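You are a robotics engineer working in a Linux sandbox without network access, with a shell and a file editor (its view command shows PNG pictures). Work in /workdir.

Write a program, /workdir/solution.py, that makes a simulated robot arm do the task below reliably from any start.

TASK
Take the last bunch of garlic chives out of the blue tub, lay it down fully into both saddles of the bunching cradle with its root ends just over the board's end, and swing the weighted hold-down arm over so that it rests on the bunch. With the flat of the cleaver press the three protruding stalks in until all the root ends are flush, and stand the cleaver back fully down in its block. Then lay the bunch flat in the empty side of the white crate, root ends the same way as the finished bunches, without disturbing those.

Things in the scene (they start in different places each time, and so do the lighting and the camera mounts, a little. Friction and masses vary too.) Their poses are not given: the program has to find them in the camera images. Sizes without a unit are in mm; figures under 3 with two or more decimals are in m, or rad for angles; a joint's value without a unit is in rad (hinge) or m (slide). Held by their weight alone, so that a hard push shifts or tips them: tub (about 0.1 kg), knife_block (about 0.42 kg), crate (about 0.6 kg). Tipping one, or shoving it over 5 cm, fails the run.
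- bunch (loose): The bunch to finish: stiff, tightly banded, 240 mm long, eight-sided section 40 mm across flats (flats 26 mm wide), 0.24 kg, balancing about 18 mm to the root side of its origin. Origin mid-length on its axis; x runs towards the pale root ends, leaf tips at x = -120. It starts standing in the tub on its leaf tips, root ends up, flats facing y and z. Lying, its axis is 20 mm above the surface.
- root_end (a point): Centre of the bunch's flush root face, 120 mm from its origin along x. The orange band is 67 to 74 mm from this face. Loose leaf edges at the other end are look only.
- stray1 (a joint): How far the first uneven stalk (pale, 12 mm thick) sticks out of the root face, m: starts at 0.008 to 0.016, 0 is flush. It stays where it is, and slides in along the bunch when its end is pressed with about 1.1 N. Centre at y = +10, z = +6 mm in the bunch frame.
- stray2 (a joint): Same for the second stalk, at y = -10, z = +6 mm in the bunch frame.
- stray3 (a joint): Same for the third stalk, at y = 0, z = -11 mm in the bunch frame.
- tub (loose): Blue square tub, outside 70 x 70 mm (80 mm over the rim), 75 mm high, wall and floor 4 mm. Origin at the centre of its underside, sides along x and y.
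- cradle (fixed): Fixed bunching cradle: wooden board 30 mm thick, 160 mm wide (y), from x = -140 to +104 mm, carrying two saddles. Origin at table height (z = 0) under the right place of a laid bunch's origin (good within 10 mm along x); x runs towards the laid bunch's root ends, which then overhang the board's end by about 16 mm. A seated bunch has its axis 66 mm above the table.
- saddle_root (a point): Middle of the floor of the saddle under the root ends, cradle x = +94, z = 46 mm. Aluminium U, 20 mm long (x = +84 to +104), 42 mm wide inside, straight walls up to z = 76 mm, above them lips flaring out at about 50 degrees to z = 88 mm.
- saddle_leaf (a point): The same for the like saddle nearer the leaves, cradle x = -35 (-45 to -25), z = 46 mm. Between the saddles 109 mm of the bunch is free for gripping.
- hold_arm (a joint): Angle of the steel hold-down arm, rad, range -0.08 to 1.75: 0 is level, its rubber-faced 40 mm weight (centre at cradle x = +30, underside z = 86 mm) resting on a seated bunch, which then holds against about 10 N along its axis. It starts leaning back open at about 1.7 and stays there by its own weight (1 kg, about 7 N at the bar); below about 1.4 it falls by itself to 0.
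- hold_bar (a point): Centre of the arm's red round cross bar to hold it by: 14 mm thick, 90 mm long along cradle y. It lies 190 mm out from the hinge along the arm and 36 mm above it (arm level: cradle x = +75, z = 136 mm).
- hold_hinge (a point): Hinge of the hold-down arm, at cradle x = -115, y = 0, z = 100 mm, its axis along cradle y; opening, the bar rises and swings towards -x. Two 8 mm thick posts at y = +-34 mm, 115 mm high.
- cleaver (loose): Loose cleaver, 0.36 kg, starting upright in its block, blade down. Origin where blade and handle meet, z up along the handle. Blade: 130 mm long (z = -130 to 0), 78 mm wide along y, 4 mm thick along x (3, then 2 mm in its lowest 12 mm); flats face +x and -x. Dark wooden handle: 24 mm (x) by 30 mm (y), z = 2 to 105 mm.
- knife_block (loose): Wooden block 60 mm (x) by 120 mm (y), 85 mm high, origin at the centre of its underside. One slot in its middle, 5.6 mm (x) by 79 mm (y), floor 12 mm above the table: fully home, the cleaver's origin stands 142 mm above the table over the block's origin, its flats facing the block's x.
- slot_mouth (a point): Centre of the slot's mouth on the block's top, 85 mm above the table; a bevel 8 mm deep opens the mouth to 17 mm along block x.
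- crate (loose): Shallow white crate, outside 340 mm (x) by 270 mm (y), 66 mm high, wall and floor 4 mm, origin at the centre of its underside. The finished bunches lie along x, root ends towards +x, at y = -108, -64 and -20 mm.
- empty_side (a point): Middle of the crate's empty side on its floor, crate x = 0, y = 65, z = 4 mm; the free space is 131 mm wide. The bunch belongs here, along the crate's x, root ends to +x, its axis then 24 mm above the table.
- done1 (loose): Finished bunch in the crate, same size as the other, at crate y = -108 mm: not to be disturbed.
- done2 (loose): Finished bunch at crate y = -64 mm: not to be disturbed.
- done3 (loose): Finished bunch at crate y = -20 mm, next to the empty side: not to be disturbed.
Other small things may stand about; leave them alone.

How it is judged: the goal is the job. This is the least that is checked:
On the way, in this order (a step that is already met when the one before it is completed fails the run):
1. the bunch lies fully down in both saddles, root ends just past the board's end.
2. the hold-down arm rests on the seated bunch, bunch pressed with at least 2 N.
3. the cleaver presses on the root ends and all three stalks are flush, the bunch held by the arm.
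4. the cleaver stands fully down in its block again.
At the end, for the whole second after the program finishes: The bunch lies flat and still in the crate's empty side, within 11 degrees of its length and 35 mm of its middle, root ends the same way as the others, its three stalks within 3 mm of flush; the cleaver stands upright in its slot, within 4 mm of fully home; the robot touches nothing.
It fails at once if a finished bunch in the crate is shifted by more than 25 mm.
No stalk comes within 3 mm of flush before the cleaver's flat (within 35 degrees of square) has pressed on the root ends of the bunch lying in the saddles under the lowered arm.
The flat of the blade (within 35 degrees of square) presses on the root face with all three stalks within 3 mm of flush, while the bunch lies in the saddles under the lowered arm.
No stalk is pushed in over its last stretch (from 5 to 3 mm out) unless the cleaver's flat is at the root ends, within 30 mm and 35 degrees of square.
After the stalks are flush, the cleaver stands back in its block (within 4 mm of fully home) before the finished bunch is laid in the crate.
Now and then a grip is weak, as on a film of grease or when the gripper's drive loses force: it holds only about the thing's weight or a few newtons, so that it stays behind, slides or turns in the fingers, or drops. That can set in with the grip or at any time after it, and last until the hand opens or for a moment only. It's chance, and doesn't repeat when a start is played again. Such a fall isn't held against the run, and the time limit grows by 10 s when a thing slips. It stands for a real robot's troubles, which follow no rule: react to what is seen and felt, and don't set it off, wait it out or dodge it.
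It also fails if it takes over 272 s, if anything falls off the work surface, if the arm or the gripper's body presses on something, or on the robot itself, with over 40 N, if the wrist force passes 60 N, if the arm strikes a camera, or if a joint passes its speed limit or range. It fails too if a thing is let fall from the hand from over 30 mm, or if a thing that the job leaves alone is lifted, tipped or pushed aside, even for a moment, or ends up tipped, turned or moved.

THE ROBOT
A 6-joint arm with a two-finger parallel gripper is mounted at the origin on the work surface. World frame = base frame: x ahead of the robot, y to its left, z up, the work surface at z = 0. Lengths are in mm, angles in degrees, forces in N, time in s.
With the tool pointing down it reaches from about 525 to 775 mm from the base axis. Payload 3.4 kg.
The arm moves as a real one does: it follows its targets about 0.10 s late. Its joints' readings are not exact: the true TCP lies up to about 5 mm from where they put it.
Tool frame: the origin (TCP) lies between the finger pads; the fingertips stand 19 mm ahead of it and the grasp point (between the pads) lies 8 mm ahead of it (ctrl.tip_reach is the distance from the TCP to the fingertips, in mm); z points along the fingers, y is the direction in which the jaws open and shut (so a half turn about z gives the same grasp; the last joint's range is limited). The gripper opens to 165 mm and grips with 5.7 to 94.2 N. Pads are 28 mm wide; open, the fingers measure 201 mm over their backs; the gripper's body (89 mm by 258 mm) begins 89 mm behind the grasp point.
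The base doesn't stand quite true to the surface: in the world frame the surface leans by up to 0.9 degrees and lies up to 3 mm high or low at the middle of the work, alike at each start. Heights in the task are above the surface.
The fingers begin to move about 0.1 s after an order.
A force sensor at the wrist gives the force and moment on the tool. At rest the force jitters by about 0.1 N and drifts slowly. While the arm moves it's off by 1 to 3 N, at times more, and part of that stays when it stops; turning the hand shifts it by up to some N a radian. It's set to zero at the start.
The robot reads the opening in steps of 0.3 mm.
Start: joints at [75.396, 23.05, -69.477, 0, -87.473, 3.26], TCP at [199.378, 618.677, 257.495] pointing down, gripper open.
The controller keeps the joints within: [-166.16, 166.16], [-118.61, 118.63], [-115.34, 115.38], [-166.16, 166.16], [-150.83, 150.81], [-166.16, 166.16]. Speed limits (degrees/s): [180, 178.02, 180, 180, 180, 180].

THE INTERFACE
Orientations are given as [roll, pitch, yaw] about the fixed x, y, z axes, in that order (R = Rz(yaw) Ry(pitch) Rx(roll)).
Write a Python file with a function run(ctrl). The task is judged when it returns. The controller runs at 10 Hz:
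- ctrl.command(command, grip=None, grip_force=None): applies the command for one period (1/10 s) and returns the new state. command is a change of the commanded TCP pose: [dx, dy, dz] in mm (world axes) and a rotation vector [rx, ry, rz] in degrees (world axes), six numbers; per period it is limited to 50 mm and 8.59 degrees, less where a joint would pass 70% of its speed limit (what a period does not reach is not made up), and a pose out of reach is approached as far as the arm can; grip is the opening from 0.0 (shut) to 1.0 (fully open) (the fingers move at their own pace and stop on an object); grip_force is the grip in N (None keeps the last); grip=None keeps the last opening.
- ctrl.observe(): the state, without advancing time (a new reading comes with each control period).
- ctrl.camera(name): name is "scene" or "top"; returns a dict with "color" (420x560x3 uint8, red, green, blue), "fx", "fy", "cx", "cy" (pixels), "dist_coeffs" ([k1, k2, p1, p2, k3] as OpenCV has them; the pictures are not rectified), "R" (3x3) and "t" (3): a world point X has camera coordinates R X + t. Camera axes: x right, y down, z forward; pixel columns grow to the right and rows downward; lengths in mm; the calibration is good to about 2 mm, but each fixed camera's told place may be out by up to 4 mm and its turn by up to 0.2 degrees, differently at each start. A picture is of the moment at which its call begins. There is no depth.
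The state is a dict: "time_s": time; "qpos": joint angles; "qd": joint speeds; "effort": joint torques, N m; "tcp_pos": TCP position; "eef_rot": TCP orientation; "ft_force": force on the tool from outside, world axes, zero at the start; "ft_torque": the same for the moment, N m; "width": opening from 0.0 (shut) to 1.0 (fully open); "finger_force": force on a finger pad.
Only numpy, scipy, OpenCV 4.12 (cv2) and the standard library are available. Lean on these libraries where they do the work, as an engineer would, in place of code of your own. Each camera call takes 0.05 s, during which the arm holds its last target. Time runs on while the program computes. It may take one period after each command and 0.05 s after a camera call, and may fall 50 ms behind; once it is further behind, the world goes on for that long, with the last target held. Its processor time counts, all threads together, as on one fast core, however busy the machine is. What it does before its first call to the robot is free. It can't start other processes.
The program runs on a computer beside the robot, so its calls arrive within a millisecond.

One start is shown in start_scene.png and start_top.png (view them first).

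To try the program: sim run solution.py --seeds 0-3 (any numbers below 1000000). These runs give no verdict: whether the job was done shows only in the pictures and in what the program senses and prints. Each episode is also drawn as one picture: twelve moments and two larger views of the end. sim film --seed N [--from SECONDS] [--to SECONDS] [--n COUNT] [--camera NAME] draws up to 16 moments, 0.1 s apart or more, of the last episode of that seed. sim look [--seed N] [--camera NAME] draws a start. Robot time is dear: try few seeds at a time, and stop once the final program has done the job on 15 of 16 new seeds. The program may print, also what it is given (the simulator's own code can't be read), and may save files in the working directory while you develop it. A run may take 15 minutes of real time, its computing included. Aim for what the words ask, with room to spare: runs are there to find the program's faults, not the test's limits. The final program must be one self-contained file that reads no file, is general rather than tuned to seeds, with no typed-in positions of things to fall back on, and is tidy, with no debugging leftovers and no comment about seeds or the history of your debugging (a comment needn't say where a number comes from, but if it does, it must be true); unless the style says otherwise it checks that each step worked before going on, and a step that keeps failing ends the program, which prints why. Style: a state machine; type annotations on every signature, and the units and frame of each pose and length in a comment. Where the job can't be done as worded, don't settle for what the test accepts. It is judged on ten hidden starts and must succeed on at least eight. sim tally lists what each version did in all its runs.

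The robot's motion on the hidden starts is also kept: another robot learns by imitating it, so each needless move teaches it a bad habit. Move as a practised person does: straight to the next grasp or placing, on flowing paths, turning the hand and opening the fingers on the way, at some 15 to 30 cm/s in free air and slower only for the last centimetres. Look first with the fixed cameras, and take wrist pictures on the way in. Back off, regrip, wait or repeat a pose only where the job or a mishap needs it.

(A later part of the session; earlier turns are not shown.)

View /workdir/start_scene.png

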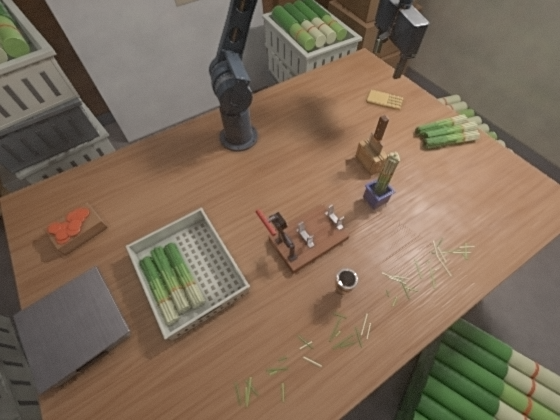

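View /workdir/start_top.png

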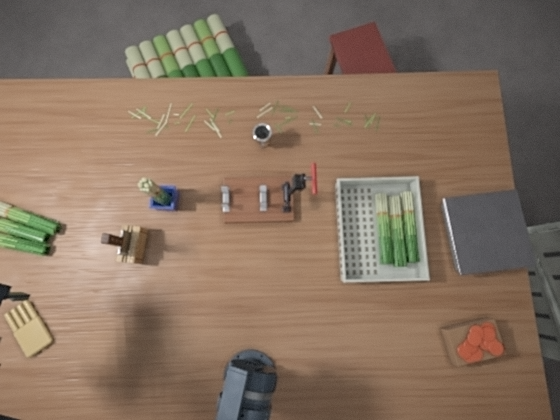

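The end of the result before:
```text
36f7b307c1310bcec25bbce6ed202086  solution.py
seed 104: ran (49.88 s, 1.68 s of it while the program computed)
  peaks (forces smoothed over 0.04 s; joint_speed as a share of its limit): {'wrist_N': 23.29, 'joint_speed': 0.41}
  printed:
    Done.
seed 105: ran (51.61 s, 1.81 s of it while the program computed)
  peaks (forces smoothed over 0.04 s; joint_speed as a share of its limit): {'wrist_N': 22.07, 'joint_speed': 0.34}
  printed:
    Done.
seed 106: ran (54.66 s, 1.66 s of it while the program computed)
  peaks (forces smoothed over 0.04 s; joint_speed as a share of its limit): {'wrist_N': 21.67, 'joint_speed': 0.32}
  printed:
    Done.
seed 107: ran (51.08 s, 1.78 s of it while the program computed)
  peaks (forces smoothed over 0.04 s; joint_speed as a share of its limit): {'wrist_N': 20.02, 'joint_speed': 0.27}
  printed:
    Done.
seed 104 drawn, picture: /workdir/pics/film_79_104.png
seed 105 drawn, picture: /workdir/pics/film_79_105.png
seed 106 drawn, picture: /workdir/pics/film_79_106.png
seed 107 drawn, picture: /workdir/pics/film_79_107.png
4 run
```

```bash
cd /workdir && cat > dev/ends.py <<'E'
import sys,cv2,glob,numpy as np,os
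rows=[]
for s in sys.argv[1:]:
    f=s if os.path.exists(s) else max(glob.glob(f'pics/film_*_{s}.png'),key=os.path.getmtime)
    im=cv2.imread(f); c=im[675+110:675+400,600+100:600+500]
    c=cv2.resize(c,None,fx=1.5,fy=1.5,interpolation=cv2.INTER_CUBIC); cv2.putText(c,s[-8:],(5,25),0,0.8,(0,255,255),2); rows.append(c)
while len(rows)%3: rows.append(rows[0]*0)
cv2.imwrite('pics/ends.png',np.vstack([np.hstack(rows[i:i+3]) for i in range(0,len(rows),3)]))
E
python3 dev/ends.py 100 101 104 105 106 107; sim tally | tail -5
```

View /workdir/pics/ends.png

```text
version 16, dev/try.py: 4 runs, on seeds 5-7,9; peak wrist force 36 N, highest fall 114 mm, largest shift of a thing to be left alone 4 mm
version 17, dev/try.py: 2 runs, on seeds 6-7; peak wrist force 60 N, highest fall 107 mm, largest shift of a thing to be left alone 0 mm
version 18, dev/try.py: 1 runs, on seeds 7; peak wrist force 33 N, highest fall 48 mm, largest shift of a thing to be left alone 0 mm
version 19, solution.py as it stands: 8 runs, on seeds 100-107; peak wrist force 25 N, highest fall 3 mm, largest shift of a thing to be left alone 0 mm
version 20, dev/try.py: 2 runs, on seeds 102-103; peak wrist force 23 N, highest fall 0 mm, largest shift of a thing to be left alone 0 mm
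```

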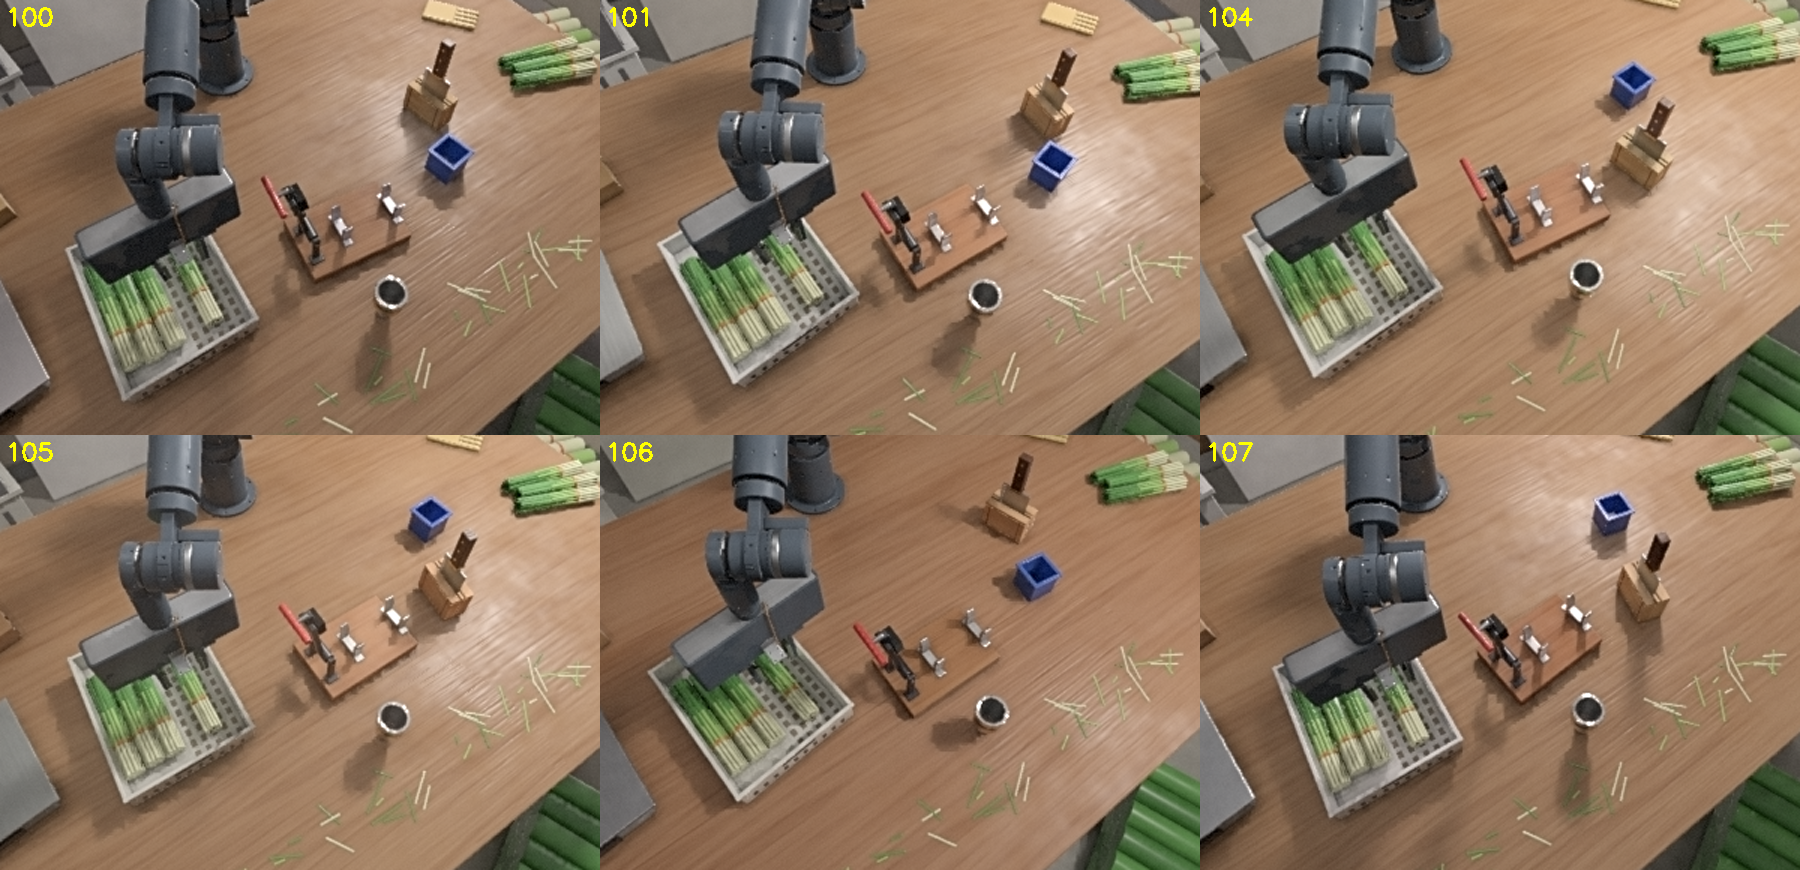

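```bash
cd /workdir && sim run solution.py --seeds 108-111
```

```text
seed 108: ran (51.03 s, 1.63 s of it while the program computed)
  peaks (forces smoothed over 0.04 s; joint_speed as a share of its limit): {'wrist_N': 22.0, 'joint_speed': 0.3}
  printed:
    Done.
seed 109: ran (53.74 s, 1.34 s of it while the program computed)
  peaks (forces smoothed over 0.04 s; joint_speed as a share of its limit): {'wrist_N': 20.75, 'joint_speed': 0.31}
  printed:
    The bunch did not come along; gripping it again.
    Done.
seed 110: ran (3.48 s, 2.08 s of it while the program computed)
  peaks (forces smoothed over 0.04 s; joint_speed as a share of its limit): {'wrist_N': 0.03, 'joint_speed': 0.0}
  printed:
    Stopped: there is no way to take hold of the bunch where it is
seed 111: ran (53.47 s, 1.47 s of it while the program computed)
  peaks (forces smoothed over 0.04 s; joint_speed as a share of its limit): {'wrist_N': 22.03, 'joint_speed': 0.33}
  printed:
    Done.
seed 108 drawn, picture: /workdir/pics/film_83_108.png
seed 109 drawn, picture: /workdir/pics/film_83_109.png
seed 111 drawn, picture: /workdir/pics/film_83_111.png
4 run
```

```bash
cd /workdir && cat dev/grab.py dev/t5.py dev/fake.py; ls data | head -40; sim look --seed 110
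```

```text
import pickle, os, time, numpy as np
def run(ctrl):
    s=ctrl.observe()
    d={'state':s,'scene':[ctrl.camera('scene') for _ in range(3)],'top':[ctrl.camera('top') for _ in range(3)]}
    n=len([f for f in os.listdir('/workdir/data') if f.startswith('start')])
    pickle.dump(d,open('/workdir/data/start_%02d.pkl'%(n),'wb'))
import sys,pickle,time; sys.path.insert(0,'dev')
import lib as L; from lib import *
C=SURFACE@make_pose([600,0,0],90*Z)
for place in (3,18,36):
    print(place,[ '%d: %.1f/%.1f'%(t,*[clearance(transform(C@make_pose(s*X)@SEATED@grip_at(place*X,t,0),skin(finger_boxes(40),3)),[Body(CRADLE,C)]) for s in (24,0)]) for t in (-15,0,15,20,27,34,40,46)])
class Fake:
    def __init__(s,d): s.d=d
    def observe(s): return dict(qpos=START_JOINTS,width=1,ft_force=np.zeros(3),ft_torque=np.zeros(3),finger_force=0,time_s=0)
    def camera(s,n): return s.d[n][0]
for i in range(20):
    j=Job(Fake(pickle.load(open('data/start_%02d.pkl'%i,'rb')))); j.survey(); T=j.poses['cradle']@make_pose(SLIDE*X)@SEATED
    t=time.time(); g,o=j.choose('bunch',STANDING_GRASPS,100,T); pick=j.poses['bunch']@g.turn@g.grip; oth=j.obstacles('bunch')
    print(i,"%.2fs"%(time.time()-t),g.cost,'place %.0f tilt %.0f'%(transform(g.grip,[8*Z])[0,0],np.degrees(np.arccos(-g.grip[2,2]))),'pick %.0f'%room(pick[None],NO_AXES,j.obstacles()),'place %.0f'%room((T@g.grip)[None],NO_AXES,oth),'vs cleaver %.0f %.0f'%tuple(room(P[None],NO_AXES,[Body(CLEAVER,j.poses['cleaver']),Body(BLOCK,j.poses['block'])]) for P in (pick,T@g.grip)))
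# kinematic stand-in for the controller: checks planning on stored start pictures
import sys,pickle,time; sys.path.insert(0,'dev')
import lib as L; from lib import *
np.set_printoptions(precision=1,suppress=True,linewidth=200)
class Fake:
    def __init__(s,d): s.d=d; s.T=link_poses(START_JOINTS)[-1]; s.t=0; s.w=1; s.Q=[]
    def observe(s): return dict(qpos=solve_joints(s.T[None])[0],width=s.w,ft_force=np.zeros(3),ft_torque=np.zeros(3),finger_force=0,time_s=s.t)
    def camera(s,n): return s.d[n][0]
    def command(s,c,grip=None,grip_force=None):
        assert np.linalg.norm(c[:3])<50 and np.linalg.norm(c[3:])<8.59,c
        p=s.T[:3,3]+c[:3]; s.T=make_pose(turn=c[3:])@s.T; s.T[:3,3]=p; s.t+=.1; s.w=grip; o=s.observe(); s.Q.append(o['qpos']); return o
def close(s,w,f): s.speed=0; s.order=w; s.step(s.goal)
def feel(s,d,free,most,f,soft=0,p=0):
    s.speed=0
    for _ in range(int(most if most-free<4 else free+(2 if free==22 else 0))): s.step(shifted(s.goal,d))
    return most-free>4
Robot.close=close; Robot.feel=feel; Eyes.look=lambda s,o:None; Job.see_slip=lambda s,n:False; Job.see_bunch=lambda s,n:True; Robot.firm=True
def sink(s,d,a,p):
    for _ in range(d): s.step(raised(s.goal,-1))
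Robot.sink=sink
for i in range(int(sys.argv[1]),int(sys.argv[2])):
    c=Fake(pickle.load(open('data/start_%02d.pkl'%i,'rb'))); out=[]
    def dbg(*a):
        if a[0]=='==': out.append('%s@%.0f'%(a[1][:5],c.t))
        if a[0]=='choice': out.append(str(a[1:]))
    L.debug=dbg; t=time.time(); L.run(c); Q=np.array(c.Q)
    print(i,*out,'cpu %.1f'%(time.time()-t),'T %.1f'%c.t, len(Q) and (np.abs(Q).max(0),np.abs(np.diff(Q,axis=0)).max().round(1)))
ident.pkl
run_100120_223350.pkl
run_100120_223685.pkl
run_100120_226359.pkl
run_100120_226447.pkl
run_102396_223373.pkl
run_102396_225688.pkl
run_102396_226159.pkl
run_110079_223707.pkl
run_110079_224241.pkl
run_110079_224809.pkl
run_110079_225010.pkl
run_110079_225425.pkl
run_114053_223693.pkl
run_114053_224265.pkl
run_64903_223722.pkl
run_68751_223083.pkl
run_68751_223153.pkl
run_68751_223229.pkl
run_68751_225409.pkl
run_71759_223720.pkl
run_71759_226341.pkl
run_75381_223346.pkl
run_75381_223655.pkl
run_75381_225434.pkl
run_75381_226138.pkl
run_77169_227171.pkl
run_78686_223369.pkl
run_78686_225707.pkl
run_81043_223378.pkl
run_81043_226358.pkl
run_81043_226425.pkl
run_81043_226978.pkl
run_82797_227176.pkl
run_83227_223341.pkl
run_83227_223685.pkl
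run_83227_225671.pkl
run_83227_226070.pkl
run_83227_226344.pkl
run_89370_224241.pkl
picture: /workdir/pics/look_2.png
```

```bash
cd /workdir && sim run dev/grab.py --seeds 110 && ls data/start* | tail -2 && cat > dev/t7.py <<'E'
import sys,pickle,time,glob; sys.path.insert(0,'dev')
import lib as L; from lib import *
np.set_printoptions(precision=1,suppress=True,linewidth=200)
class Fake:
    def __init__(s,d): s.d=d
    def observe(s): return dict(qpos=START_JOINTS,width=1,ft_force=np.zeros(3),ft_torque=np.zeros(3),finger_force=0,time_s=0)
    def camera(s,n): return s.d[n][0]
P=[]
for f in sorted(glob.glob('data/start_*.pkl')):
    j=Job(Fake(pickle.load(open(f,'rb')))); j.survey(); P.append(j.poses)
    print(f[-6:-4],*['%s %4.0f %4.0f %4.0f |'%(n[:3],*j.poses[n][:2,3],heading(j.poses[n])[0]) for n in ('tub','block','cradle','crate')], 'tub-block %.0f'%np.linalg.norm(relative(j.poses['tub'],j.poses['block'])), relative(j.poses['cradle'],j.poses['tub'])[:2], relative(j.poses['cradle'],j.poses['block'])[:2])
pickle.dump(P,open('data/layouts.pkl','wb'))
E
python3 dev/t7.py
```

View /workdir/pics/look_2.png

```text
seed 110: ran (1.6 s)
  peaks (forces smoothed over 0.04 s; joint_speed as a share of its limit): {'wrist_N': 0.03, 'joint_speed': 0.0}
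1 run
data/start_19.pkl
data/start_20.pkl
00 tub  459  374    2 | blo  640  287  103 | cra  598  -17   81 | cra  479 -407    3 | tub-block 201 [366.2 195.8] [306.8   4.2]
01 tub  593  286    1 | blo  428  390   82 | cra  592   26   97 | cra  499 -426   -6 | tub-block 194 [258.2 -33.7] [381.6 116.4]
02 tub  628  275   -9 | blo  449  349   86 | cra  577  -14   82 | cra  515 -432   -7 | tub-block 193 [292.8 -11.2] [342.7 175.7]
03 tub  430  363   10 | blo  599  263   88 | cra  566  -20   91 | cra  493 -435   -8 | tub-block 196 [385.3 129.1] [282.9 -37.8]
04 tub  424  384   13 | blo  617  290   87 | cra  613   -3   82 | cra  483 -432   -3 | tub-block 214 [357.9 239.8] [291.3  36. ]
05 tub  432  358  -18 | blo  649  275   87 | cra  610   14   86 | cra  508 -447    6 | tub-block 233 [331.8 199.2] [262.4 -22.8]
06 tub  596  247    7 | blo  440  375   73 | cra  591  -13   88 | cra  490 -453   -7 | tub-block 202 [260.1   3.7] [382.5 164.9]
07 tub  615  259   11 | blo  454  336   81 | cra  596   20   85 | cra  486 -434    2 | tub-block 178 [240.1   3.4] [302.3 170.3]
08 tub  431  360  -18 | blo  620  255   79 | cra  583   23   94 | cra  470 -439    1 | tub-block 217 [347.3 125.8] [227.6 -55.1]
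09 tub  616  270  -19 | blo  460  390   72 | cra  613  -14   94 | cra  513 -420    7 | tub-block 196 [283.8 -23.5] [414.2 123.2]
10 tub  414  379   -4 | blo  643  287   94 | cra  617  -20   84 | cra  477 -442   -3 | tub-block 247 [374.3 246.7] [308.5   8.9]
11 tub  454  338   18 | blo  621  260   96 | cra  563   -4   82 | cra  489 -447    6 | tub-block 185 [322.7 158.7] [269.3 -18.5]
12 tub  639  245   15 | blo  421  378   74 | cra  581   23   84 | cra  514 -424   -2 | tub-block 255 [226.7 -34.8] [336.6 195.5]
13 tub  463  372   16 | blo  643  260   75 | cra  613   18   85 | cra  517 -456    8 | tub-block 213 [341.  179.5] [243.7  -9.8]
14 tub  619  286   -1 | blo  434  386   93 | cra  609   -8   96 | cra  458 -447   -6 | tub-block 210 [292. -41.] [410.1 132.9]
15 tub  413  382   -3 | blo  642  285   91 | cra  603   16   81 | cra  503 -438   -5 | tub-block 249 [333.  243.3] [271.3   2.4]
16 tub  634  251  -18 | blo  405  388   76 | cra  596   -9   87 | cra  480 -419    3 | tub-block 266 [261.7 -23.2] [385.2 212.6]
17 tub  590  261   10 | blo  424  365   74 | cra  608  -21   88 | cra  505 -435   -3 | tub-block 196 [281.   30.1] [377.6 200.6]
18 tub  599  261   -2 | blo  439  376  101 | cra  586   11   82 | cra  466 -436    1 | tub-block 197 [249.7  19.8] [341.6 194. ]
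19 tub  637  293   -8 | blo  446  385   85 | cra  585   25   82 | cra  490 -431   -3 | tub-block 212 [272.7 -14.2] [337.3 188. ]
20 tub  454  339  -17 | blo  612  271   75 | cra  613   -3   89 | cra  494 -429    3 | tub-block 172 [340.4 163.1] [274.3   4.7]
```

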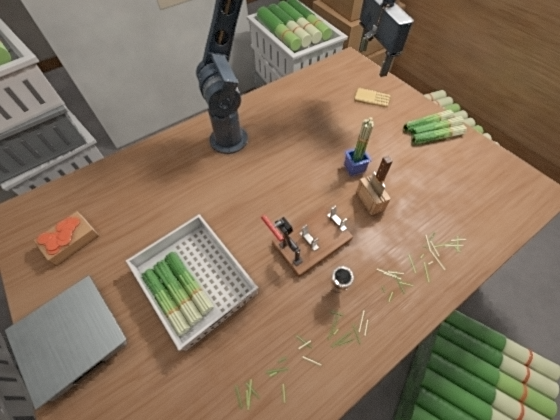

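```bash
cd /workdir && cat > dev/t8.py <<'E'
import sys,pickle,time,glob; sys.path.insert(0,'dev')
import lib as L; from lib import *
np.set_printoptions(precision=1,suppress=True,linewidth=200)
class Fake:
    def __init__(s,d): s.d=d
    def observe(s): return dict(qpos=START_JOINTS,width=1,ft_force=np.zeros(3),ft_torque=np.zeros(3),finger_force=0,time_s=0)
    def camera(s,n): return s.d[n][0]
j=Job(Fake(pickle.load(open('data/start_20.pkl','rb')))); j.survey()
T=j.destination('bunch'); oth=j.obstacles('bunch'); pose=j.poses['bunch']
for g in STANDING_GRASPS:
    pick=pose@g.turn@g.grip; q=solve_joints(np.array([pick,T@g.grip]))
    if not (np.abs(q)<JOINT_LIMITS-2).all(): continue
    roll=Rotation.from_matrix(g.turn[:3,:3]).as_rotvec(degrees=True)[0]
    print('roll %4.0f place %2.0f tilt %2.0f'%(roll,transform(g.grip,[8*Z])[0,0],np.degrees(np.arccos(-g.grip[2,2]))),'pick %.0f %.0f'%(room(pick[None],NO_AXES,oth),room(raised(pick,65)[None],NO_AXES,oth)),'place %.0f'%j.space('bunch',T@g.grip,40),'self %.0f'%clearance(transform(pick, HAND_POINTS), [Body(BUNCH, pose)]),pick[:3,2],q[0],q[1])
for goal in (T,None):
  for g,o in j.options('bunch',pose,STANDING_GRASPS,goal):
    pick=pose@g.turn@g.grip; load=j.load_points('bunch',g.grip,40)
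    print(g.cost,o,len(route(raised(pick,100),raised(T@g.grip,60),load,oth)),len(j.way_to(raised(pick,85),finger_points(o))))
E
python3 dev/t8.py
```

```text
roll  180 place 18 tilt 20 pick 0 0 place 57 self 57 [-0.9  0.3 -0.4] [  19.3   63.   -44.2   44.5 -128.3 -134.2] [ 17.9  27.7 -89.3 -20.5 -70.3 -63.1]
roll  180 place 18 tilt 20 pick 0 0 place 53 self 45 [-0.9  0.3 -0.4] [  19.3   63.   -44.2   44.5 -128.3   45.8] [ 17.9  27.7 -89.3 -20.5 -70.3 116.9]
roll  180 place 18 tilt 27 pick 0 9 place 44 self 50 [-0.8  0.3 -0.5] [  20.3   57.6  -48.9   39.6 -123.2 -136.4] [ 21.   30.4 -88.2 -26.5 -73.4 -57.8]
roll  180 place 18 tilt 27 pick 0 14 place 44 self 33 [-0.8  0.3 -0.5] [  20.3   57.6  -48.9   39.6 -123.2   43.6] [ 21.   30.4 -88.2 -26.5 -73.4 122.2]
roll  180 place 18 tilt 34 pick 0 10 place 25 self 43 [-0.8  0.2 -0.6] [  21.4   52.2  -53.7   35.1 -117.8 -137.8] [ 23.8  33.7 -86.8 -31.9 -77.  -53.1]
roll  180 place 18 tilt 34 pick 0 30 place 25 self 20 [-0.8  0.2 -0.6] [  21.4   52.2  -53.7   35.1 -117.8   42.2] [ 23.8  33.7 -86.8 -31.9 -77.  126.9]
roll  180 place 18 tilt 40 pick 0 13 place 12 self 35 [-0.7  0.2 -0.7] [  22.6   47.6  -58.    31.5 -113.  -138.4] [ 26.   36.8 -85.3 -36.1 -80.4 -49.7]
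roll  180 place 18 tilt 40 pick 0 45 place 12 self 9 [-0.7  0.2 -0.7] [  22.6   47.6  -58.    31.5 -113.    41.6] [ 26.   36.8 -85.3 -36.1 -80.4 130.3]
roll  180 place 18 tilt 46 pick 15 20 place 1 self 27 [-0.7  0.2 -0.7] [  24.    42.9  -62.4   28.1 -108.1 -138.5] [ 27.8  40.3 -83.6 -39.9 -84.  -46.7]
roll  180 place 18 tilt 46 pick 15 60 place 1 self 0 [-0.7  0.2 -0.7] [  24.    42.9  -62.4   28.1 -108.1   41.5] [ 27.8  40.3 -83.6 -39.9 -84.  133.3]
roll  180 place  3 tilt 20 pick 0 0 place 57 self 57 [-0.9  0.3 -0.4] [  19.3   64.1  -44.1   44.  -127.5 -135.2] [ 16.6  27.2 -90.1 -20.8 -69.7 -64.2]
roll  180 place  3 tilt 20 pick 0 0 place 48 self 45 [-0.9  0.3 -0.4] [  19.3   64.1  -44.1   44.  -127.5   44.8] [ 16.6  27.2 -90.1 -20.8 -69.7 115.8]
roll  180 place  3 tilt 27 pick 0 0 place 40 self 50 [-0.8  0.3 -0.5] [  20.3   58.7  -49.    39.1 -122.3 -137.2] [ 19.8  29.8 -89.2 -26.9 -72.7 -58.6]
roll  180 place  3 tilt 27 pick 0 0 place 40 self 33 [-0.8  0.3 -0.5] [  20.3   58.7  -49.    39.1 -122.3   42.8] [ 19.8  29.8 -89.2 -26.9 -72.7 121.4]
roll  180 place  3 tilt 34 pick 0 10 place 22 self 43 [-0.8  0.2 -0.6] [  21.4   53.1  -54.    34.7 -116.8 -138.6] [ 22.6  32.9 -87.9 -32.4 -76.1 -53.8]
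roll  180 place  3 tilt 34 pick 0 18 place 22 self 20 [-0.8  0.2 -0.6] [  21.4   53.1  -54.    34.7 -116.8   41.4] [ 22.6  32.9 -87.9 -32.4 -76.1 126.2]
roll  180 place  3 tilt 40 pick 0 13 place 11 self 35 [-0.7  0.2 -0.7] [  22.6   48.4  -58.5   31.3 -111.9 -139.1] [ 24.8  36.  -86.5 -36.6 -79.4 -50.2]
roll  180 place  3 tilt 40 pick 0 35 place 11 self 9 [-0.7  0.2 -0.7] [  22.6   48.4  -58.5   31.3 -111.9   40.9] [ 24.8  36.  -86.5 -36.6 -79.4 129.8]
roll  180 place  3 tilt 46 pick 8 17 place 5 self 27 [-0.7  0.2 -0.7] [  24.    43.7  -62.9   27.9 -106.9 -139.2] [ 26.7  39.4 -85.  -40.5 -82.9 -47.1]
roll  180 place  3 tilt 46 pick 8 50 place 5 self 0 [-0.7  0.2 -0.7] [  24.    43.7  -62.9   27.9 -106.9   40.8] [ 26.7  39.4 -85.  -40.5 -82.9 132.9]
roll  171 place 18 tilt 20 pick 0 0 place 57 self 54 [-0.8  0.4 -0.4] [  16.2   57.5  -53.5   47.3 -121.6 -132.9] [ 17.9  27.7 -89.3 -20.5 -70.3 -63.1]
roll  171 place 18 tilt 20 pick 0 0 place 53 self 42 [-0.8  0.4 -0.4] [  16.2   57.5  -53.5   47.3 -121.6   47.1] [ 17.9  27.7 -89.3 -20.5 -70.3 116.9]
roll  171 place 18 tilt 27 pick 0 9 place 44 self 48 [-0.8  0.4 -0.5] [  17.3   52.5  -57.2   42.8 -116.9 -133.9] [ 21.   30.4 -88.2 -26.5 -73.4 -57.8]
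roll  171 place 18 tilt 27 pick 0 14 place 44 self 30 [-0.8  0.4 -0.5] [  17.3   52.5  -57.2   42.8 -116.9   46.1] [ 21.   30.4 -88.2 -26.5 -73.4 122.2]
roll  171 place 18 tilt 34 pick 0 10 place 25 self 40 [-0.7  0.4 -0.6] [  18.7   47.5  -61.1   38.5 -112.  -134.3] [ 23.8  33.7 -86.8 -31.9 -77.  -53.1]
roll  171 place 18 tilt 34 pick 0 30 place 25 self 17 [-0.7  0.4 -0.6] [  18.7   47.5  -61.1   38.5 -112.    45.7] [ 23.8  33.7 -86.8 -31.9 -77.  126.9]
roll  171 place 18 tilt 40 pick 0 13 place 12 self 33 [-0.7  0.3 -0.7] [  20.1   43.2  -64.6   34.9 -107.7 -134.2] [ 26.   36.8 -85.3 -36.1 -80.4 -49.7]
roll  171 place 18 tilt 40 pick 0 45 place 12 self 6 [-0.7  0.3 -0.7] [  20.1   43.2  -64.6   34.9 -107.7   45.8] [ 26.   36.8 -85.3 -36.1 -80.4 130.3]
roll  171 place 18 tilt 46 pick 16 20 place 1 self 25 [-0.6  0.3 -0.7] [  21.7   39.   -68.1   31.4 -103.3 -133.7] [ 27.8  40.3 -83.6 -39.9 -84.  -46.7]
roll  171 place 18 tilt 46 pick 16 60 place 1 self 0 [-0.6  0.3 -0.7] [  21.7   39.   -68.1   31.4 -103.3   46.3] [ 27.8  40.3 -83.6 -39.9 -84.  133.3]
roll  171 place  3 tilt 20 pick 0 0 place 57 self 54 [-0.8  0.4 -0.4] [  16.2   58.6  -53.4   46.9 -120.8 -133.8] [ 16.6  27.2 -90.1 -20.8 -69.7 -64.2]
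roll  171 place  3 tilt 20 pick 0 0 place 48 self 42 [-0.8  0.4 -0.4] [  16.2   58.6  -53.4   46.9 -120.8   46.2] [ 16.6  27.2 -90.1 -20.8 -69.7 115.8]
roll  171 place  3 tilt 27 pick 0 0 place 40 self 48 [-0.8  0.4 -0.5] [  17.3   53.6  -57.3   42.4 -116.  -134.8] [ 19.8  29.8 -89.2 -26.9 -72.7 -58.6]
roll  171 place  3 tilt 27 pick 0 0 place 40 self 30 [-0.8  0.4 -0.5] [  17.3   53.6  -57.3   42.4 -116.    45.2] [ 19.8  29.8 -89.2 -26.9 -72.7 121.4]
roll  171 place  3 tilt 34 pick 0 10 place 22 self 40 [-0.7  0.4 -0.6] [  18.7   48.5  -61.4   38.2 -111.  -135.2] [ 22.6  32.9 -87.9 -32.4 -76.1 -53.8]
roll  171 place  3 tilt 34 pick 0 19 place 22 self 17 [-0.7  0.4 -0.6] [  18.7   48.5  -61.4   38.2 -111.    44.8] [ 22.6  32.9 -87.9 -32.4 -76.1 126.2]
roll  171 place  3 tilt 40 pick 0 13 place 11 self 33 [-0.7  0.3 -0.7] [  20.1   44.1  -65.    34.7 -106.6 -135. ] [ 24.8  36.  -86.5 -36.6 -79.4 -50.2]
roll  171 place  3 tilt 40 pick 0 35 place 11 self 6 [-0.7  0.3 -0.7] [  20.1   44.1  -65.    34.7 -106.6   45. ] [ 24.8  36.  -86.5 -36.6 -79.4 129.8]
roll  171 place  3 tilt 46 pick 9 17 place 5 self 25 [-0.6  0.3 -0.7] [  21.7   39.8  -68.7   31.2 -102.1 -134.4] [ 26.7  39.4 -85.  -40.5 -82.9 -47.1]
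roll  171 place  3 tilt 46 pick 9 49 place 5 self 0 [-0.6  0.3 -0.7] [  21.7   39.8  -68.7   31.2 -102.1   45.6] [ 26.7  39.4 -85.  -40.5 -82.9 132.9]
roll -171 place 18 tilt 20 pick 0 0 place 57 self 54 [-0.9  0.1 -0.4] [  22.5   68.6  -34.6   41.8 -135.  -136. ] [ 17.9  27.7 -89.3 -20.5 -70.3 -63.1]
roll -171 place 18 tilt 20 pick 0 0 place 53 self 42 [-0.9  0.1 -0.4] [  22.5   68.6  -34.6   41.8 -135.    44. ] [ 17.9  27.7 -89.3 -20.5 -70.3 116.9]
roll -171 place 18 tilt 27 pick 0 10 place 44 self 48 [-0.9  0.1 -0.5] [  23.3   62.7  -40.5   36.2 -129.3 -139.5] [ 21.   30.4 -88.2 -26.5 -73.4 -57.8]
roll -171 place 18 tilt 27 pick 0 10 place 44 self 30 [-0.9  0.1 -0.5] [  23.3   62.7  -40.5   36.2 -129.3   40.5] [ 21.   30.4 -88.2 -26.5 -73.4 122.2]
roll -171 place 18 tilt 34 pick 0 17 place 25 self 40 [-0.8  0.1 -0.6] [  24.3   56.7  -46.6   31.4 -123.3 -141.8] [ 23.8  33.7 -86.8 -31.9 -77.  -53.1]
roll -171 place 18 tilt 34 pick 0 26 place 25 self 17 [-0.8  0.1 -0.6] [  24.3   56.7  -46.6   31.4 -123.3   38.2] [ 23.8  33.7 -86.8 -31.9 -77.  126.9]
roll -171 place 18 tilt 40 pick 0 19 place 12 self 33 [-0.8  0.1 -0.7] [  25.3   51.6  -51.8   27.9 -118.  -143. ] [ 26.   36.8 -85.3 -36.1 -80.4 -49.7]
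roll -171 place 18 tilt 40 pick 0 41 place 12 self 6 [-0.8  0.1 -0.7] [  25.3   51.6  -51.8   27.9 -118.    37. ] [ 26.   36.8 -85.3 -36.1 -80.4 130.3]
roll -171 place 18 tilt 46 pick 14 23 place 1 self 25 [-0.7  0.1 -0.7] [  26.5   46.5  -57.    24.6 -112.5 -143.7] [ 27.8  40.3 -83.6 -39.9 -84.  -46.7]
roll -171 place 18 tilt 46 pick 14 56 place 1 self 0 [-0.7  0.1 -0.7] [  26.5   46.5  -57.    24.6 -112.5   36.3] [ 27.8  40.3 -83.6 -39.9 -84.  133.3]
roll -171 place  3 tilt 20 pick 0 0 place 57 self 54 [-0.9  0.1 -0.4] [  22.5   69.8  -34.4   41.1 -134.3 -136.9] [ 16.6  27.2 -90.1 -20.8 -69.7 -64.2]
roll -171 place  3 tilt 20 pick 0 0 place 48 self 42 [-0.9  0.1 -0.4] [  22.5   69.8  -34.4   41.1 -134.3   43.1] [ 16.6  27.2 -90.1 -20.8 -69.7 115.8]
roll -171 place  3 tilt 27 pick 0 0 place 40 self 48 [-0.9  0.1 -0.5] [  23.3   63.7  -40.7   35.6 -128.4 -140.3] [ 19.8  29.8 -89.2 -26.9 -72.7 -58.6]
roll -171 place  3 tilt 27 pick 0 0 place 40 self 30 [-0.9  0.1 -0.5] [  23.3   63.7  -40.7   35.6 -128.4   39.7] [ 19.8  29.8 -89.2 -26.9 -72.7 121.4]
roll -171 place  3 tilt 34 pick 0 16 place 22 self 40 [-0.8  0.1 -0.6] [  24.3   57.6  -47.    31.  -122.2 -142.5] [ 22.6  32.9 -87.9 -32.4 -76.1 -53.8]
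roll -171 place  3 tilt 34 pick 0 16 place 22 self 17 [-0.8  0.1 -0.6] [  24.3   57.6  -47.    31.  -122.2   37.5] [ 22.6  32.9 -87.9 -32.4 -76.1 126.2]
roll -171 place  3 tilt 40 pick 0 19 place 11 self 33 [-0.8  0.1 -0.7] [  25.3   52.4  -52.3   27.6 -116.8 -143.7] [ 24.8  36.  -86.5 -36.6 -79.4 -50.2]
roll -171 place  3 tilt 40 pick 0 30 place 11 self 6 [-0.8  0.1 -0.7] [  25.3   52.4  -52.3   27.6 -116.8   36.3] [ 24.8  36.  -86.5 -36.6 -79.4 129.8]
roll -171 place  3 tilt 46 pick 3 21 place 5 self 25 [-0.7  0.1 -0.7] [  26.5   47.3  -57.6   24.4 -111.3 -144.3] [ 26.7  39.4 -85.  -40.5 -82.9 -47.1]
roll -171 place  3 tilt 46 pick 3 45 place 5 self 0 [-0.7  0.1 -0.7] [  26.5   47.3  -57.6   24.4 -111.3   35.7] [ 26.7  39.4 -85.  -40.5 -82.9 132.9]
roll  -90 place 18 tilt 20 pick -1 -1 place 57 self 57 [-0.3 -0.9 -0.3] [  52.4   75.   -30.7  -30.8 -138.8  149. ] [ 17.9  27.7 -89.3 -20.5 -70.3 -63.1]
roll  -90 place 18 tilt 20 pick -1 -1 place 53 self 45 [-0.3 -0.9 -0.3] [  52.4   75.   -30.7  -30.8 -138.8  -31. ] [ 17.9  27.7 -89.3 -20.5 -70.3 116.9]
roll  -90 place 18 tilt 27 pick 60 -1 place 44 self 50 [-0.3 -0.9 -0.5] [  52.2   68.   -37.9  -26.1 -132.5  152.3] [ 21.   30.4 -88.2 -26.5 -73.4 -57.8]
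roll  -90 place 18 tilt 27 pick 60 -1 place 44 self 33 [-0.3 -0.9 -0.5] [  52.2   68.   -37.9  -26.1 -132.5  -27.7] [ 21.   30.4 -88.2 -26.5 -73.4 122.2]
roll  -90 place 18 tilt 34 pick 60 60 place 25 self 43 [-0.2 -0.8 -0.6] [  51.7   61.2  -44.7  -22.5 -125.9  154.4] [ 23.8  33.7 -86.8 -31.9 -77.  -53.1]
roll  -90 place 18 tilt 34 pick 60 60 place 25 self 20 [-0.2 -0.8 -0.6] [  51.7   61.2  -44.7  -22.5 -125.9  -25.6] [ 23.8  33.7 -86.8 -31.9 -77.  126.9]
roll  -90 place 18 tilt 40 pick 60 60 place 12 self 35 [-0.2 -0.7 -0.6] [  51.2   55.5  -50.4  -19.9 -120.3  155.6] [ 26.   36.8 -85.3 -36.1 -80.4 -49.7]
roll  -90 place 18 tilt 40 pick 60 60 place 12 self 9 [-0.2 -0.7 -0.6] [  51.2   55.5  -50.4  -19.9 -120.3  -24.4] [ 26.   36.8 -85.3 -36.1 -80.4 130.3]
roll  -90 place 18 tilt 46 pick 60 60 place 1 self 27 [-0.2 -0.7 -0.7] [  50.6   49.9  -56.1  -17.6 -114.5  156.2] [ 27.8  40.3 -83.6 -39.9 -84.  -46.7]
roll  -90 place 18 tilt 46 pick 60 60 place 1 self 0 [-0.2 -0.7 -0.7] [  50.6   49.9  -56.1  -17.6 -114.5  -23.8] [ 27.8  40.3 -83.6 -39.9 -84.  133.3]
roll  -90 place  3 tilt 20 pick -1 -1 place 57 self 57 [-0.3 -0.9 -0.3] [  52.4   76.1  -30.4  -30.3 -138.1  149.7] [ 16.6  27.2 -90.1 -20.8 -69.7 -64.2]
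roll  -90 place  3 tilt 20 pick -1 -1 place 48 self 45 [-0.3 -0.9 -0.3] [  52.4   76.1  -30.4  -30.3 -138.1  -30.3] [ 16.6  27.2 -90.1 -20.8 -69.7 115.8]
roll  -90 place  3 tilt 27 pick 60 -1 place 40 self 50 [-0.3 -0.9 -0.5] [  52.2   68.9  -38.   -25.7 -131.5  152.9] [ 19.8  29.8 -89.2 -26.9 -72.7 -58.6]
roll  -90 place  3 tilt 27 pick 60 -1 place 40 self 33 [-0.3 -0.9 -0.5] [  52.2   68.9  -38.   -25.7 -131.5  -27.1] [ 19.8  29.8 -89.2 -26.9 -72.7 121.4]
roll  -90 place  3 tilt 34 pick 60 60 place 22 self 43 [-0.2 -0.8 -0.6] [  51.7   62.   -45.1  -22.2 -124.9  155. ] [ 22.6  32.9 -87.9 -32.4 -76.1 -53.8]
roll  -90 place  3 tilt 34 pick 60 60 place 22 self 20 [-0.2 -0.8 -0.6] [  51.7   62.   -45.1  -22.2 -124.9  -25. ] [ 22.6  32.9 -87.9 -32.4 -76.1 126.2]
roll  -90 place  3 tilt 40 pick 60 60 place 11 self 35 [-0.2 -0.7 -0.6] [  51.2   56.3  -50.9  -19.6 -119.1  156. ] [ 24.8  36.  -86.5 -36.6 -79.4 -50.2]
roll  -90 place  3 tilt 40 pick 60 60 place 11 self 9 [-0.2 -0.7 -0.6] [  51.2   56.3  -50.9  -19.6 -119.1  -24. ] [ 24.8  36.  -86.5 -36.6 -79.4 129.8]
roll  -90 place  3 tilt 46 pick 60 60 place 5 self 27 [-0.2 -0.7 -0.7] [  50.6   50.7  -56.7  -17.4 -113.3  156.6] [ 26.7  39.4 -85.  -40.5 -82.9 -47.1]
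roll  -90 place  3 tilt 46 pick 60 60 place 5 self 0 [-0.2 -0.7 -0.7] [  50.6   50.7  -56.7  -17.4 -113.3  -23.4] [ 26.7  39.4 -85.  -40.5 -82.9 132.9]
roll  -99 place 18 tilt 20 pick -1 -1 place 57 self 54 [-0.4 -0.8 -0.3] [  49.3   82.2  -17.5  -26.6 -146.7  152.6] [ 17.9  27.7 -89.3 -20.5 -70.3 -63.1]
roll  -99 place 18 tilt 20 pick -1 -1 place 53 self 42 [-0.4 -0.8 -0.3] [  49.3   82.2  -17.5  -26.6 -146.7  -27.4] [ 17.9  27.7 -89.3 -20.5 -70.3 116.9]
roll  -99 place 18 tilt 27 pick -1 -1 place 44 self 48 [-0.4 -0.8 -0.5] [  49.1   72.9  -28.8  -20.9 -138.5  157.5] [ 21.   30.4 -88.2 -26.5 -73.4 -57.8]
roll  -99 place 18 tilt 27 pick -1 -1 place 44 self 30 [-0.4 -0.8 -0.5] [  49.1   72.9  -28.8  -20.9 -138.5  -22.5] [ 21.   30.4 -88.2 -26.5 -73.4 122.2]
roll  -99 place 18 tilt 34 pick 60 60 place 25 self 40 [-0.4 -0.7 -0.6] [  48.8   65.   -37.7  -17.4 -130.9  160.1] [ 23.8  33.7 -86.8 -31.9 -77.  -53.1]
roll  -99 place 18 tilt 34 pick 60 60 place 25 self 17 [-0.4 -0.7 -0.6] [  48.8   65.   -37.7  -17.4 -130.9  -19.9] [ 23.8  33.7 -86.8 -31.9 -77.  126.9]
roll  -99 place 18 tilt 40 pick 58 60 place 12 self 33 [-0.3 -0.7 -0.6] [  48.5   58.7  -44.7  -15.1 -124.5  161.5] [ 26.   36.8 -85.3 -36.1 -80.4 -49.7]
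roll  -99 place 18 tilt 40 pick 58 60 place 12 self 6 [-0.3 -0.7 -0.6] [  48.5   58.7  -44.7  -15.1 -124.5  -18.5] [ 26.   36.8 -85.3 -36.1 -80.4 130.3]
roll  -99 place 18 tilt 46 pick 50 60 place 1 self 25 [-0.3 -0.6 -0.7] [  48.    52.6  -51.3  -13.2 -118.1  162.3] [ 27.8  40.3 -83.6 -39.9 -84.  -46.7]
roll  -99 place 18 tilt 46 pick 50 60 place 1 self 0 [-0.3 -0.6 -0.7] [  48.    52.6  -51.3  -13.2 -118.1  -17.7] [ 27.8  40.3 -83.6 -39.9 -84.  133.3]
roll  -99 place  3 tilt 20 pick -1 -1 place 57 self 54 [-0.4 -0.8 -0.3] [  49.3   83.4  -17.1  -26.1 -146.   153.2] [ 16.6  27.2 -90.1 -20.8 -69.7 -64.2]
roll  -99 place  3 tilt 20 pick -1 -1 place 48 self 42 [-0.4 -0.8 -0.3] [  49.3   83.4  -17.1  -26.1 -146.   -26.8] [ 16.6  27.2 -90.1 -20.8 -69.7 115.8]
roll  -99 place  3 tilt 27 pick 60 -1 place 40 self 48 [-0.4 -0.8 -0.5] [  49.1   73.8  -28.9  -20.5 -137.5  158.1] [ 19.8  29.8 -89.2 -26.9 -72.7 -58.6]
roll  -99 place  3 tilt 27 pick 60 -1 place 40 self 30 [-0.4 -0.8 -0.5] [  49.1   73.8  -28.9  -20.5 -137.5  -21.9] [ 19.8  29.8 -89.2 -26.9 -72.7 121.4]
roll  -99 place  3 tilt 34 pick 60 60 place 22 self 40 [-0.4 -0.7 -0.6] [  48.8   65.8  -38.1  -17.1 -129.7  160.6] [ 22.6  32.9 -87.9 -32.4 -76.1 -53.8]
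roll  -99 place  3 tilt 34 pick 60 60 place 22 self 17 [-0.4 -0.7 -0.6] [  48.8   65.8  -38.1  -17.1 -129.7  -19.4] [ 22.6  32.9 -87.9 -32.4 -76.1 126.2]
roll  -99 place  3 tilt 40 pick 58 60 place 11 self 33 [-0.3 -0.7 -0.6] [  48.5   59.4  -45.2  -14.9 -123.3  161.9] [ 24.8  36.  -86.5 -36.6 -79.4 -50.2]
roll  -99 place  3 tilt 40 pick 58 60 place 11 self 6 [-0.3 -0.7 -0.6] [  48.5   59.4  -45.2  -14.9 -123.3  -18.1] [ 24.8  36.  -86.5 -36.6 -79.4 129.8]
roll  -99 place  3 tilt 46 pick 50 60 place 5 self 25 [-0.3 -0.6 -0.7] [  48.    53.3  -51.9  -13.  -116.8  162.6] [ 26.7  39.4 -85.  -40.5 -82.9 -47.1]
roll  -99 place  3 tilt 46 pick 50 60 place 5 self 0 [-0.3 -0.6 -0.7] [  48.    53.3  -51.9  -13.  -116.8  -17.4] [ 26.7  39.4 -85.  -40.5 -82.9 132.9]
roll  -81 place 18 tilt 20 pick -1 -1 place 57 self 54 [-0.1 -0.9 -0.3] [  55.6   69.   -41.6  -34.7 -131.7  146.1] [ 17.9  27.7 -89.3 -20.5 -70.3 -63.1]
roll  -81 place 18 tilt 20 pick -1 -1 place 53 self 42 [-0.1 -0.9 -0.3] [  55.6   69.   -41.6  -34.7 -131.7  -33.9] [ 17.9  27.7 -89.3 -20.5 -70.3 116.9]
roll  -81 place 18 tilt 27 pick 60 60 place 44 self 48 [-0.1 -0.9 -0.5] [  55.2   63.   -46.9  -30.6 -126.3  148.2] [ 21.   30.4 -88.2 -26.5 -73.4 -57.8]
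roll  -81 place 18 tilt 27 pick 60 60 place 44 self 30 [-0.1 -0.9 -0.5] [  55.2   63.   -46.9  -30.6 -126.3  -31.8] [ 21.   30.4 -88.2 -26.5 -73.4 122.2]
roll  -81 place 18 tilt 34 pick 60 60 place 25 self 40 [-0.1 -0.8 -0.6] [  54.6   57.   -52.2  -27.  -120.6  149.7] [ 23.8  33.7 -86.8 -31.9 -77.  -53.1]
roll  -81 place 18 tilt 34 pick 60 60 place 25 self 17 [-0.1 -0.8 -0.6] [  54.6   57.   -52.2  -27.  -120.6  -30.3] [ 23.8  33.7 -86.8 -31.9 -77.  126.9]
roll  -81 place 18 tilt 40 pick 60 60 place 12 self 33 [-0.1 -0.8 -0.6] [  53.9   51.9  -56.9  -24.2 -115.5  150.4] [ 26.   36.8 -85.3 -36.1 -80.4 -49.7]
roll  -81 place 18 tilt 40 pick 60 60 place 12 self 6 [-0.1 -0.8 -0.6] [  53.9   51.9  -56.9  -24.2 -115.5  -29.6] [ 26.   36.8 -85.3 -36.1 -80.4 130.3]
roll  -81 place 18 tilt 46 pick 60 60 place 1 self 25 [-0.1 -0.7 -0.7] [  53.1   46.8  -61.6  -21.6 -110.4  150.7] [ 27.8  40.3 -83.6 -39.9 -84.  -46.7]
roll  -81 place 18 tilt 46 pick 60 60 place 1 self 0 [-0.1 -0.7 -0.7] [  53.1   46.8  -61.6  -21.6 -110.4  -29.3] [ 27.8  40.3 -83.6 -39.9 -84.  133.3]
roll  -81 place  3 tilt 20 pick 60 -1 place 57 self 54 [-0.1 -0.9 -0.3] [  55.6   70.1  -41.4  -34.3 -131.   146.8] [ 16.6  27.2 -90.1 -20.8 -69.7 -64.2]
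roll  -81 place  3 tilt 20 pick 60 -1 place 48 self 42 [-0.1 -0.9 -0.3] [  55.6   70.1  -41.4  -34.3 -131.   -33.2] [ 16.6  27.2 -90.1 -20.8 -69.7 115.8]
roll  -81 place  3 tilt 27 pick 60 60 place 40 self 48 [-0.1 -0.9 -0.5] [  55.2   64.   -46.9  -30.2 -125.4  148.9] [ 19.8  29.8 -89.2 -26.9 -72.7 -58.6]
roll  -81 place  3 tilt 27 pick 60 60 place 40 self 30 [-0.1 -0.9 -0.5] [  55.2   64.   -46.9  -30.2 -125.4  -31.1] [ 19.8  29.8 -89.2 -26.9 -72.7 121.4]
roll  -81 place  3 tilt 34 pick 60 60 place 22 self 40 [-0.1 -0.8 -0.6] [  54.6   57.9  -52.5  -26.7 -119.5  150.3] [ 22.6  32.9 -87.9 -32.4 -76.1 -53.8]
roll  -81 place  3 tilt 34 pick 60 60 place 22 self 17 [-0.1 -0.8 -0.6] [  54.6   57.9  -52.5  -26.7 -119.5  -29.7] [ 22.6  32.9 -87.9 -32.4 -76.1 126.2]
roll  -81 place  3 tilt 40 pick 60 60 place 11 self 33 [-0.1 -0.8 -0.6] [  53.9   52.7  -57.3  -24.  -114.4  151. ] [ 24.8  36.  -86.5 -36.6 -79.4 -50.2]
roll  -81 place  3 tilt 40 pick 60 60 place 11 self 6 [-0.1 -0.8 -0.6] [  53.9   52.7  -57.3  -24.  -114.4  -29. ] [ 24.8  36.  -86.5 -36.6 -79.4 129.8]
roll  -81 place  3 tilt 46 pick 60 60 place 5 self 25 [-0.1 -0.7 -0.7] [  53.1   47.5  -62.1  -21.4 -109.1  151.2] [ 26.7  39.4 -85.  -40.5 -82.9 -47.1]
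roll  -81 place  3 tilt 46 pick 60 60 place 5 self 0 [-0.1 -0.7 -0.7] [  53.1   47.5  -62.1  -21.4 -109.1  -28.8] [ 26.7  39.4 -85.  -40.5 -82.9 132.9]
14.0 76.0 0 0
29.0 76.0 24 0
135.0 76.0 0 0
26.0 76.0 24 0
149.0 76.0 24 0
41.0 76.0 24 0
14.0 76.0 0 0
26.0 76.0 24 0
29.0 76.0 24 0
41.0 76.0 24 0
14.0 76.0 0 0
26.0 76.0 0 0
```

```bash
cd /workdir && cat > dev/t9.py <<'E'
exec(open('dev/t8.py').read().split('for g in STAND')[0])
for g,o in j.options('bunch',pose,STANDING_GRASPS,T)[:6]:
    pick=pose@g.turn@g.grip; end=raised(pick,85); ex=finger_points(o); ob=j.obstacles()
    print('cost',g.cost,solve_joints(end[None])[0],'ends',room(j.robot.goal[None],ex,ob),room(end[None],ex,ob))
    for rises in RISES[:3]:
        P=arc(j.robot.goal,end,rises+min(55,0.3*distance(j.robot.goal,end))*np.array([0,1]))
        print('  ',rises,[int(room(p[None],ex,ob)) for p in P])
    print(solve_joints(P)[12:22:2])
E
python3 dev/t9.py
```

```text
cost 14.0 [  51.7   57.7  -40.8  -24.9 -132.7  -29.4] ends 60.0 18.999999999999886
   [0. 0.] [60, 60, 60, 60, 60, 60, 60, 60, 60, 60, 60, 60, 60, 60, 57, 36, 16, 4, 0, 0, 0, 5, 12, 17, 18]
   [ 0. 60.] [60, 60, 60, 60, 60, 60, 60, 60, 60, 60, 60, 60, 60, 60, 60, 46, 32, 22, 12, 2, 0, 5, 12, 17, 18]
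   [60.  0.] [60, 60, 60, 60, 60, 60, 60, 60, 60, 60, 60, 60, 60, 60, 60, 40, 22, 11, 3, 0, 0, 5, 12, 17, 18]
[[  65.9   36.4  -53.6  -11.8 -116.   -11.8]
 [  62.8   40.6  -50.7  -14.9 -121.   -16.2]
 [  59.6   45.1  -47.8  -18.  -125.4  -20.4]
 [  56.6   49.5  -45.   -20.9 -128.9  -24.3]
 [  54.1   53.4  -42.5  -23.2 -131.6  -27.3]]
cost 29.0 [  51.7   58.2  -41.8  -24.4 -131.4  -28.6] ends 60.0 18.999999999999886
   [0. 0.] [60, 60, 60, 60, 60, 60, 60, 60, 60, 60, 60, 60, 60, 60, 57, 35, 16, 4, 0, 0, 0, 5, 12, 17, 18]
   [ 0. 60.] [60, 60, 60, 60, 60, 60, 60, 60, 60, 60, 60, 60, 60, 60, 60, 40, 24, 14, 3, 0, 0, 5, 12, 17, 18]
   [60.  0.] [60, 60, 60, 60, 60, 60, 60, 60, 60, 60, 60, 60, 60, 60, 58, 36, 17, 4, 0, 0, 0, 5, 12, 17, 18]
[[  65.8   36.4  -54.4  -11.6 -115.2  -11.5]
 [  62.7   40.7  -51.6  -14.6 -120.1  -15.7]
 [  59.6   45.2  -48.8  -17.6 -124.3  -19.9]
 [  56.6   49.7  -46.1  -20.4 -127.8  -23.6]
 [  54.1   53.7  -43.6  -22.7 -130.3  -26.6]]
cost 135.0 [  55.1   58.6  -44.6  -33.5 -132.   -36.4] ends 60.0 -1.0
   [0. 0.] [60, 60, 60, 60, 60, 60, 60, 60, 60, 60, 60, 60, 60, 60, 60, 41, 24, 11, 0, 0, 0, -1, -1, -1, -1]
   [ 0. 60.] [60, 60, 60, 60, 60, 60, 60, 60, 60, 60, 60, 60, 60, 60, 60, 51, 39, 26, 16, 6, -1, -1, -1, -1, -1]
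   [60.  0.] [60, 60, 60, 60, 60, 60, 60, 60, 60, 60, 60, 60, 60, 60, 60, 46, 30, 16, 8, 0, 0, -1, -1, -1, -1]
[[  68.1   37.6  -53.6  -16.2 -116.9  -15.7]
 [  65.4   41.9  -51.3  -20.4 -121.7  -21. ]
 [  62.6   46.3  -49.2  -24.5 -125.7  -26.2]
 [  59.8   50.6  -47.4  -28.3 -128.8  -30.7]
 [  57.4   54.3  -45.7  -31.3 -131.   -34.2]]
cost 26.0 [  51.3   52.4  -45.8  -21.7 -127.5  -27.7] ends 60.0 18.999999999999886
   [0. 0.] [60, 60, 60, 60, 60, 60, 60, 60, 60, 60, 60, 60, 60, 60, 57, 35, 16, 4, 0, 0, 0, 5, 12, 17, 18]
   [ 0. 60.] [60, 60, 60, 60, 60, 60, 60, 60, 60, 60, 60, 60, 60, 60, 60, 44, 31, 21, 13, 3, 0, 5, 12, 17, 18]
   [60.  0.] [60, 60, 60, 60, 60, 60, 60, 60, 60, 60, 60, 60, 60, 60, 60, 39, 21, 10, 3, 0, 0, 5, 12, 17, 18]
[[  65.3   33.6  -56.4  -10.4 -113.1  -11.2]
 [  62.2   37.3  -54.   -13.1 -117.6  -15.3]
 [  59.    41.2  -51.5  -15.8 -121.4  -19.4]
 [  56.    45.1  -49.1  -18.2 -124.6  -23. ]
 [  53.6   48.6  -47.   -20.2 -126.8  -25.8]]
cost 149.0 [  54.6   53.1  -48.8  -29.3 -127.   -34.5] ends 60.0 16.11927389295574
   [0. 0.] [60, 60, 60, 60, 60, 60, 60, 60, 60, 60, 60, 60, 60, 60, 60, 40, 23, 10, 0, 0, 0, 4, 10, 14, 16]
   [ 0. 60.] [60, 60, 60, 60, 60, 60, 60, 60, 60, 60, 60, 60, 60, 60, 60, 50, 37, 25, 16, 8, 0, 4, 10, 15, 16]
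   [60.  0.] [60, 60, 60, 60, 60, 60, 60, 60, 60, 60, 60, 60, 60, 60, 60, 44, 28, 14, 6, 0, 0, 4, 10, 14, 16]
[[  67.3   34.7  -56.3  -14.2 -113.8  -14.9]
 [  64.6   38.3  -54.4  -17.9 -118.2  -19.9]
 [  61.8   42.2  -52.6  -21.5 -121.7  -24.8]
 [  59.    46.   -51.   -24.8 -124.5  -29. ]
 [  56.8   49.3  -49.5  -27.4 -126.5  -32.3]]
cost 41.0 [  51.3   52.8  -46.9  -21.3 -126.2  -27.1] ends 60.0 18.999999999999886
   [0. 0.] [60, 60, 60, 60, 60, 60, 60, 60, 60, 60, 60, 60, 60, 60, 57, 35, 16, 4, 0, 0, 0, 4, 12, 17, 18]
   [ 0. 60.] [60, 60, 60, 60, 60, 60, 60, 60, 60, 60, 60, 60, 60, 60, 59, 39, 22, 13, 3, 0, 0, 5, 12, 17, 18]
   [60.  0.] [60, 60, 60, 60, 60, 60, 60, 60, 60, 60, 60, 60, 60, 60, 58, 36, 16, 4, 0, 0, 0, 4, 12, 17, 18]
[[  65.2   33.7  -57.2  -10.2 -112.3  -10.9]
 [  62.1   37.4  -54.9  -12.9 -116.6  -15. ]
 [  58.9   41.3  -52.6  -15.5 -120.3  -18.9]
 [  56.    45.2  -50.2  -17.9 -123.3  -22.4]
 [  53.5   48.8  -48.2  -19.8 -125.5  -25.2]]
```

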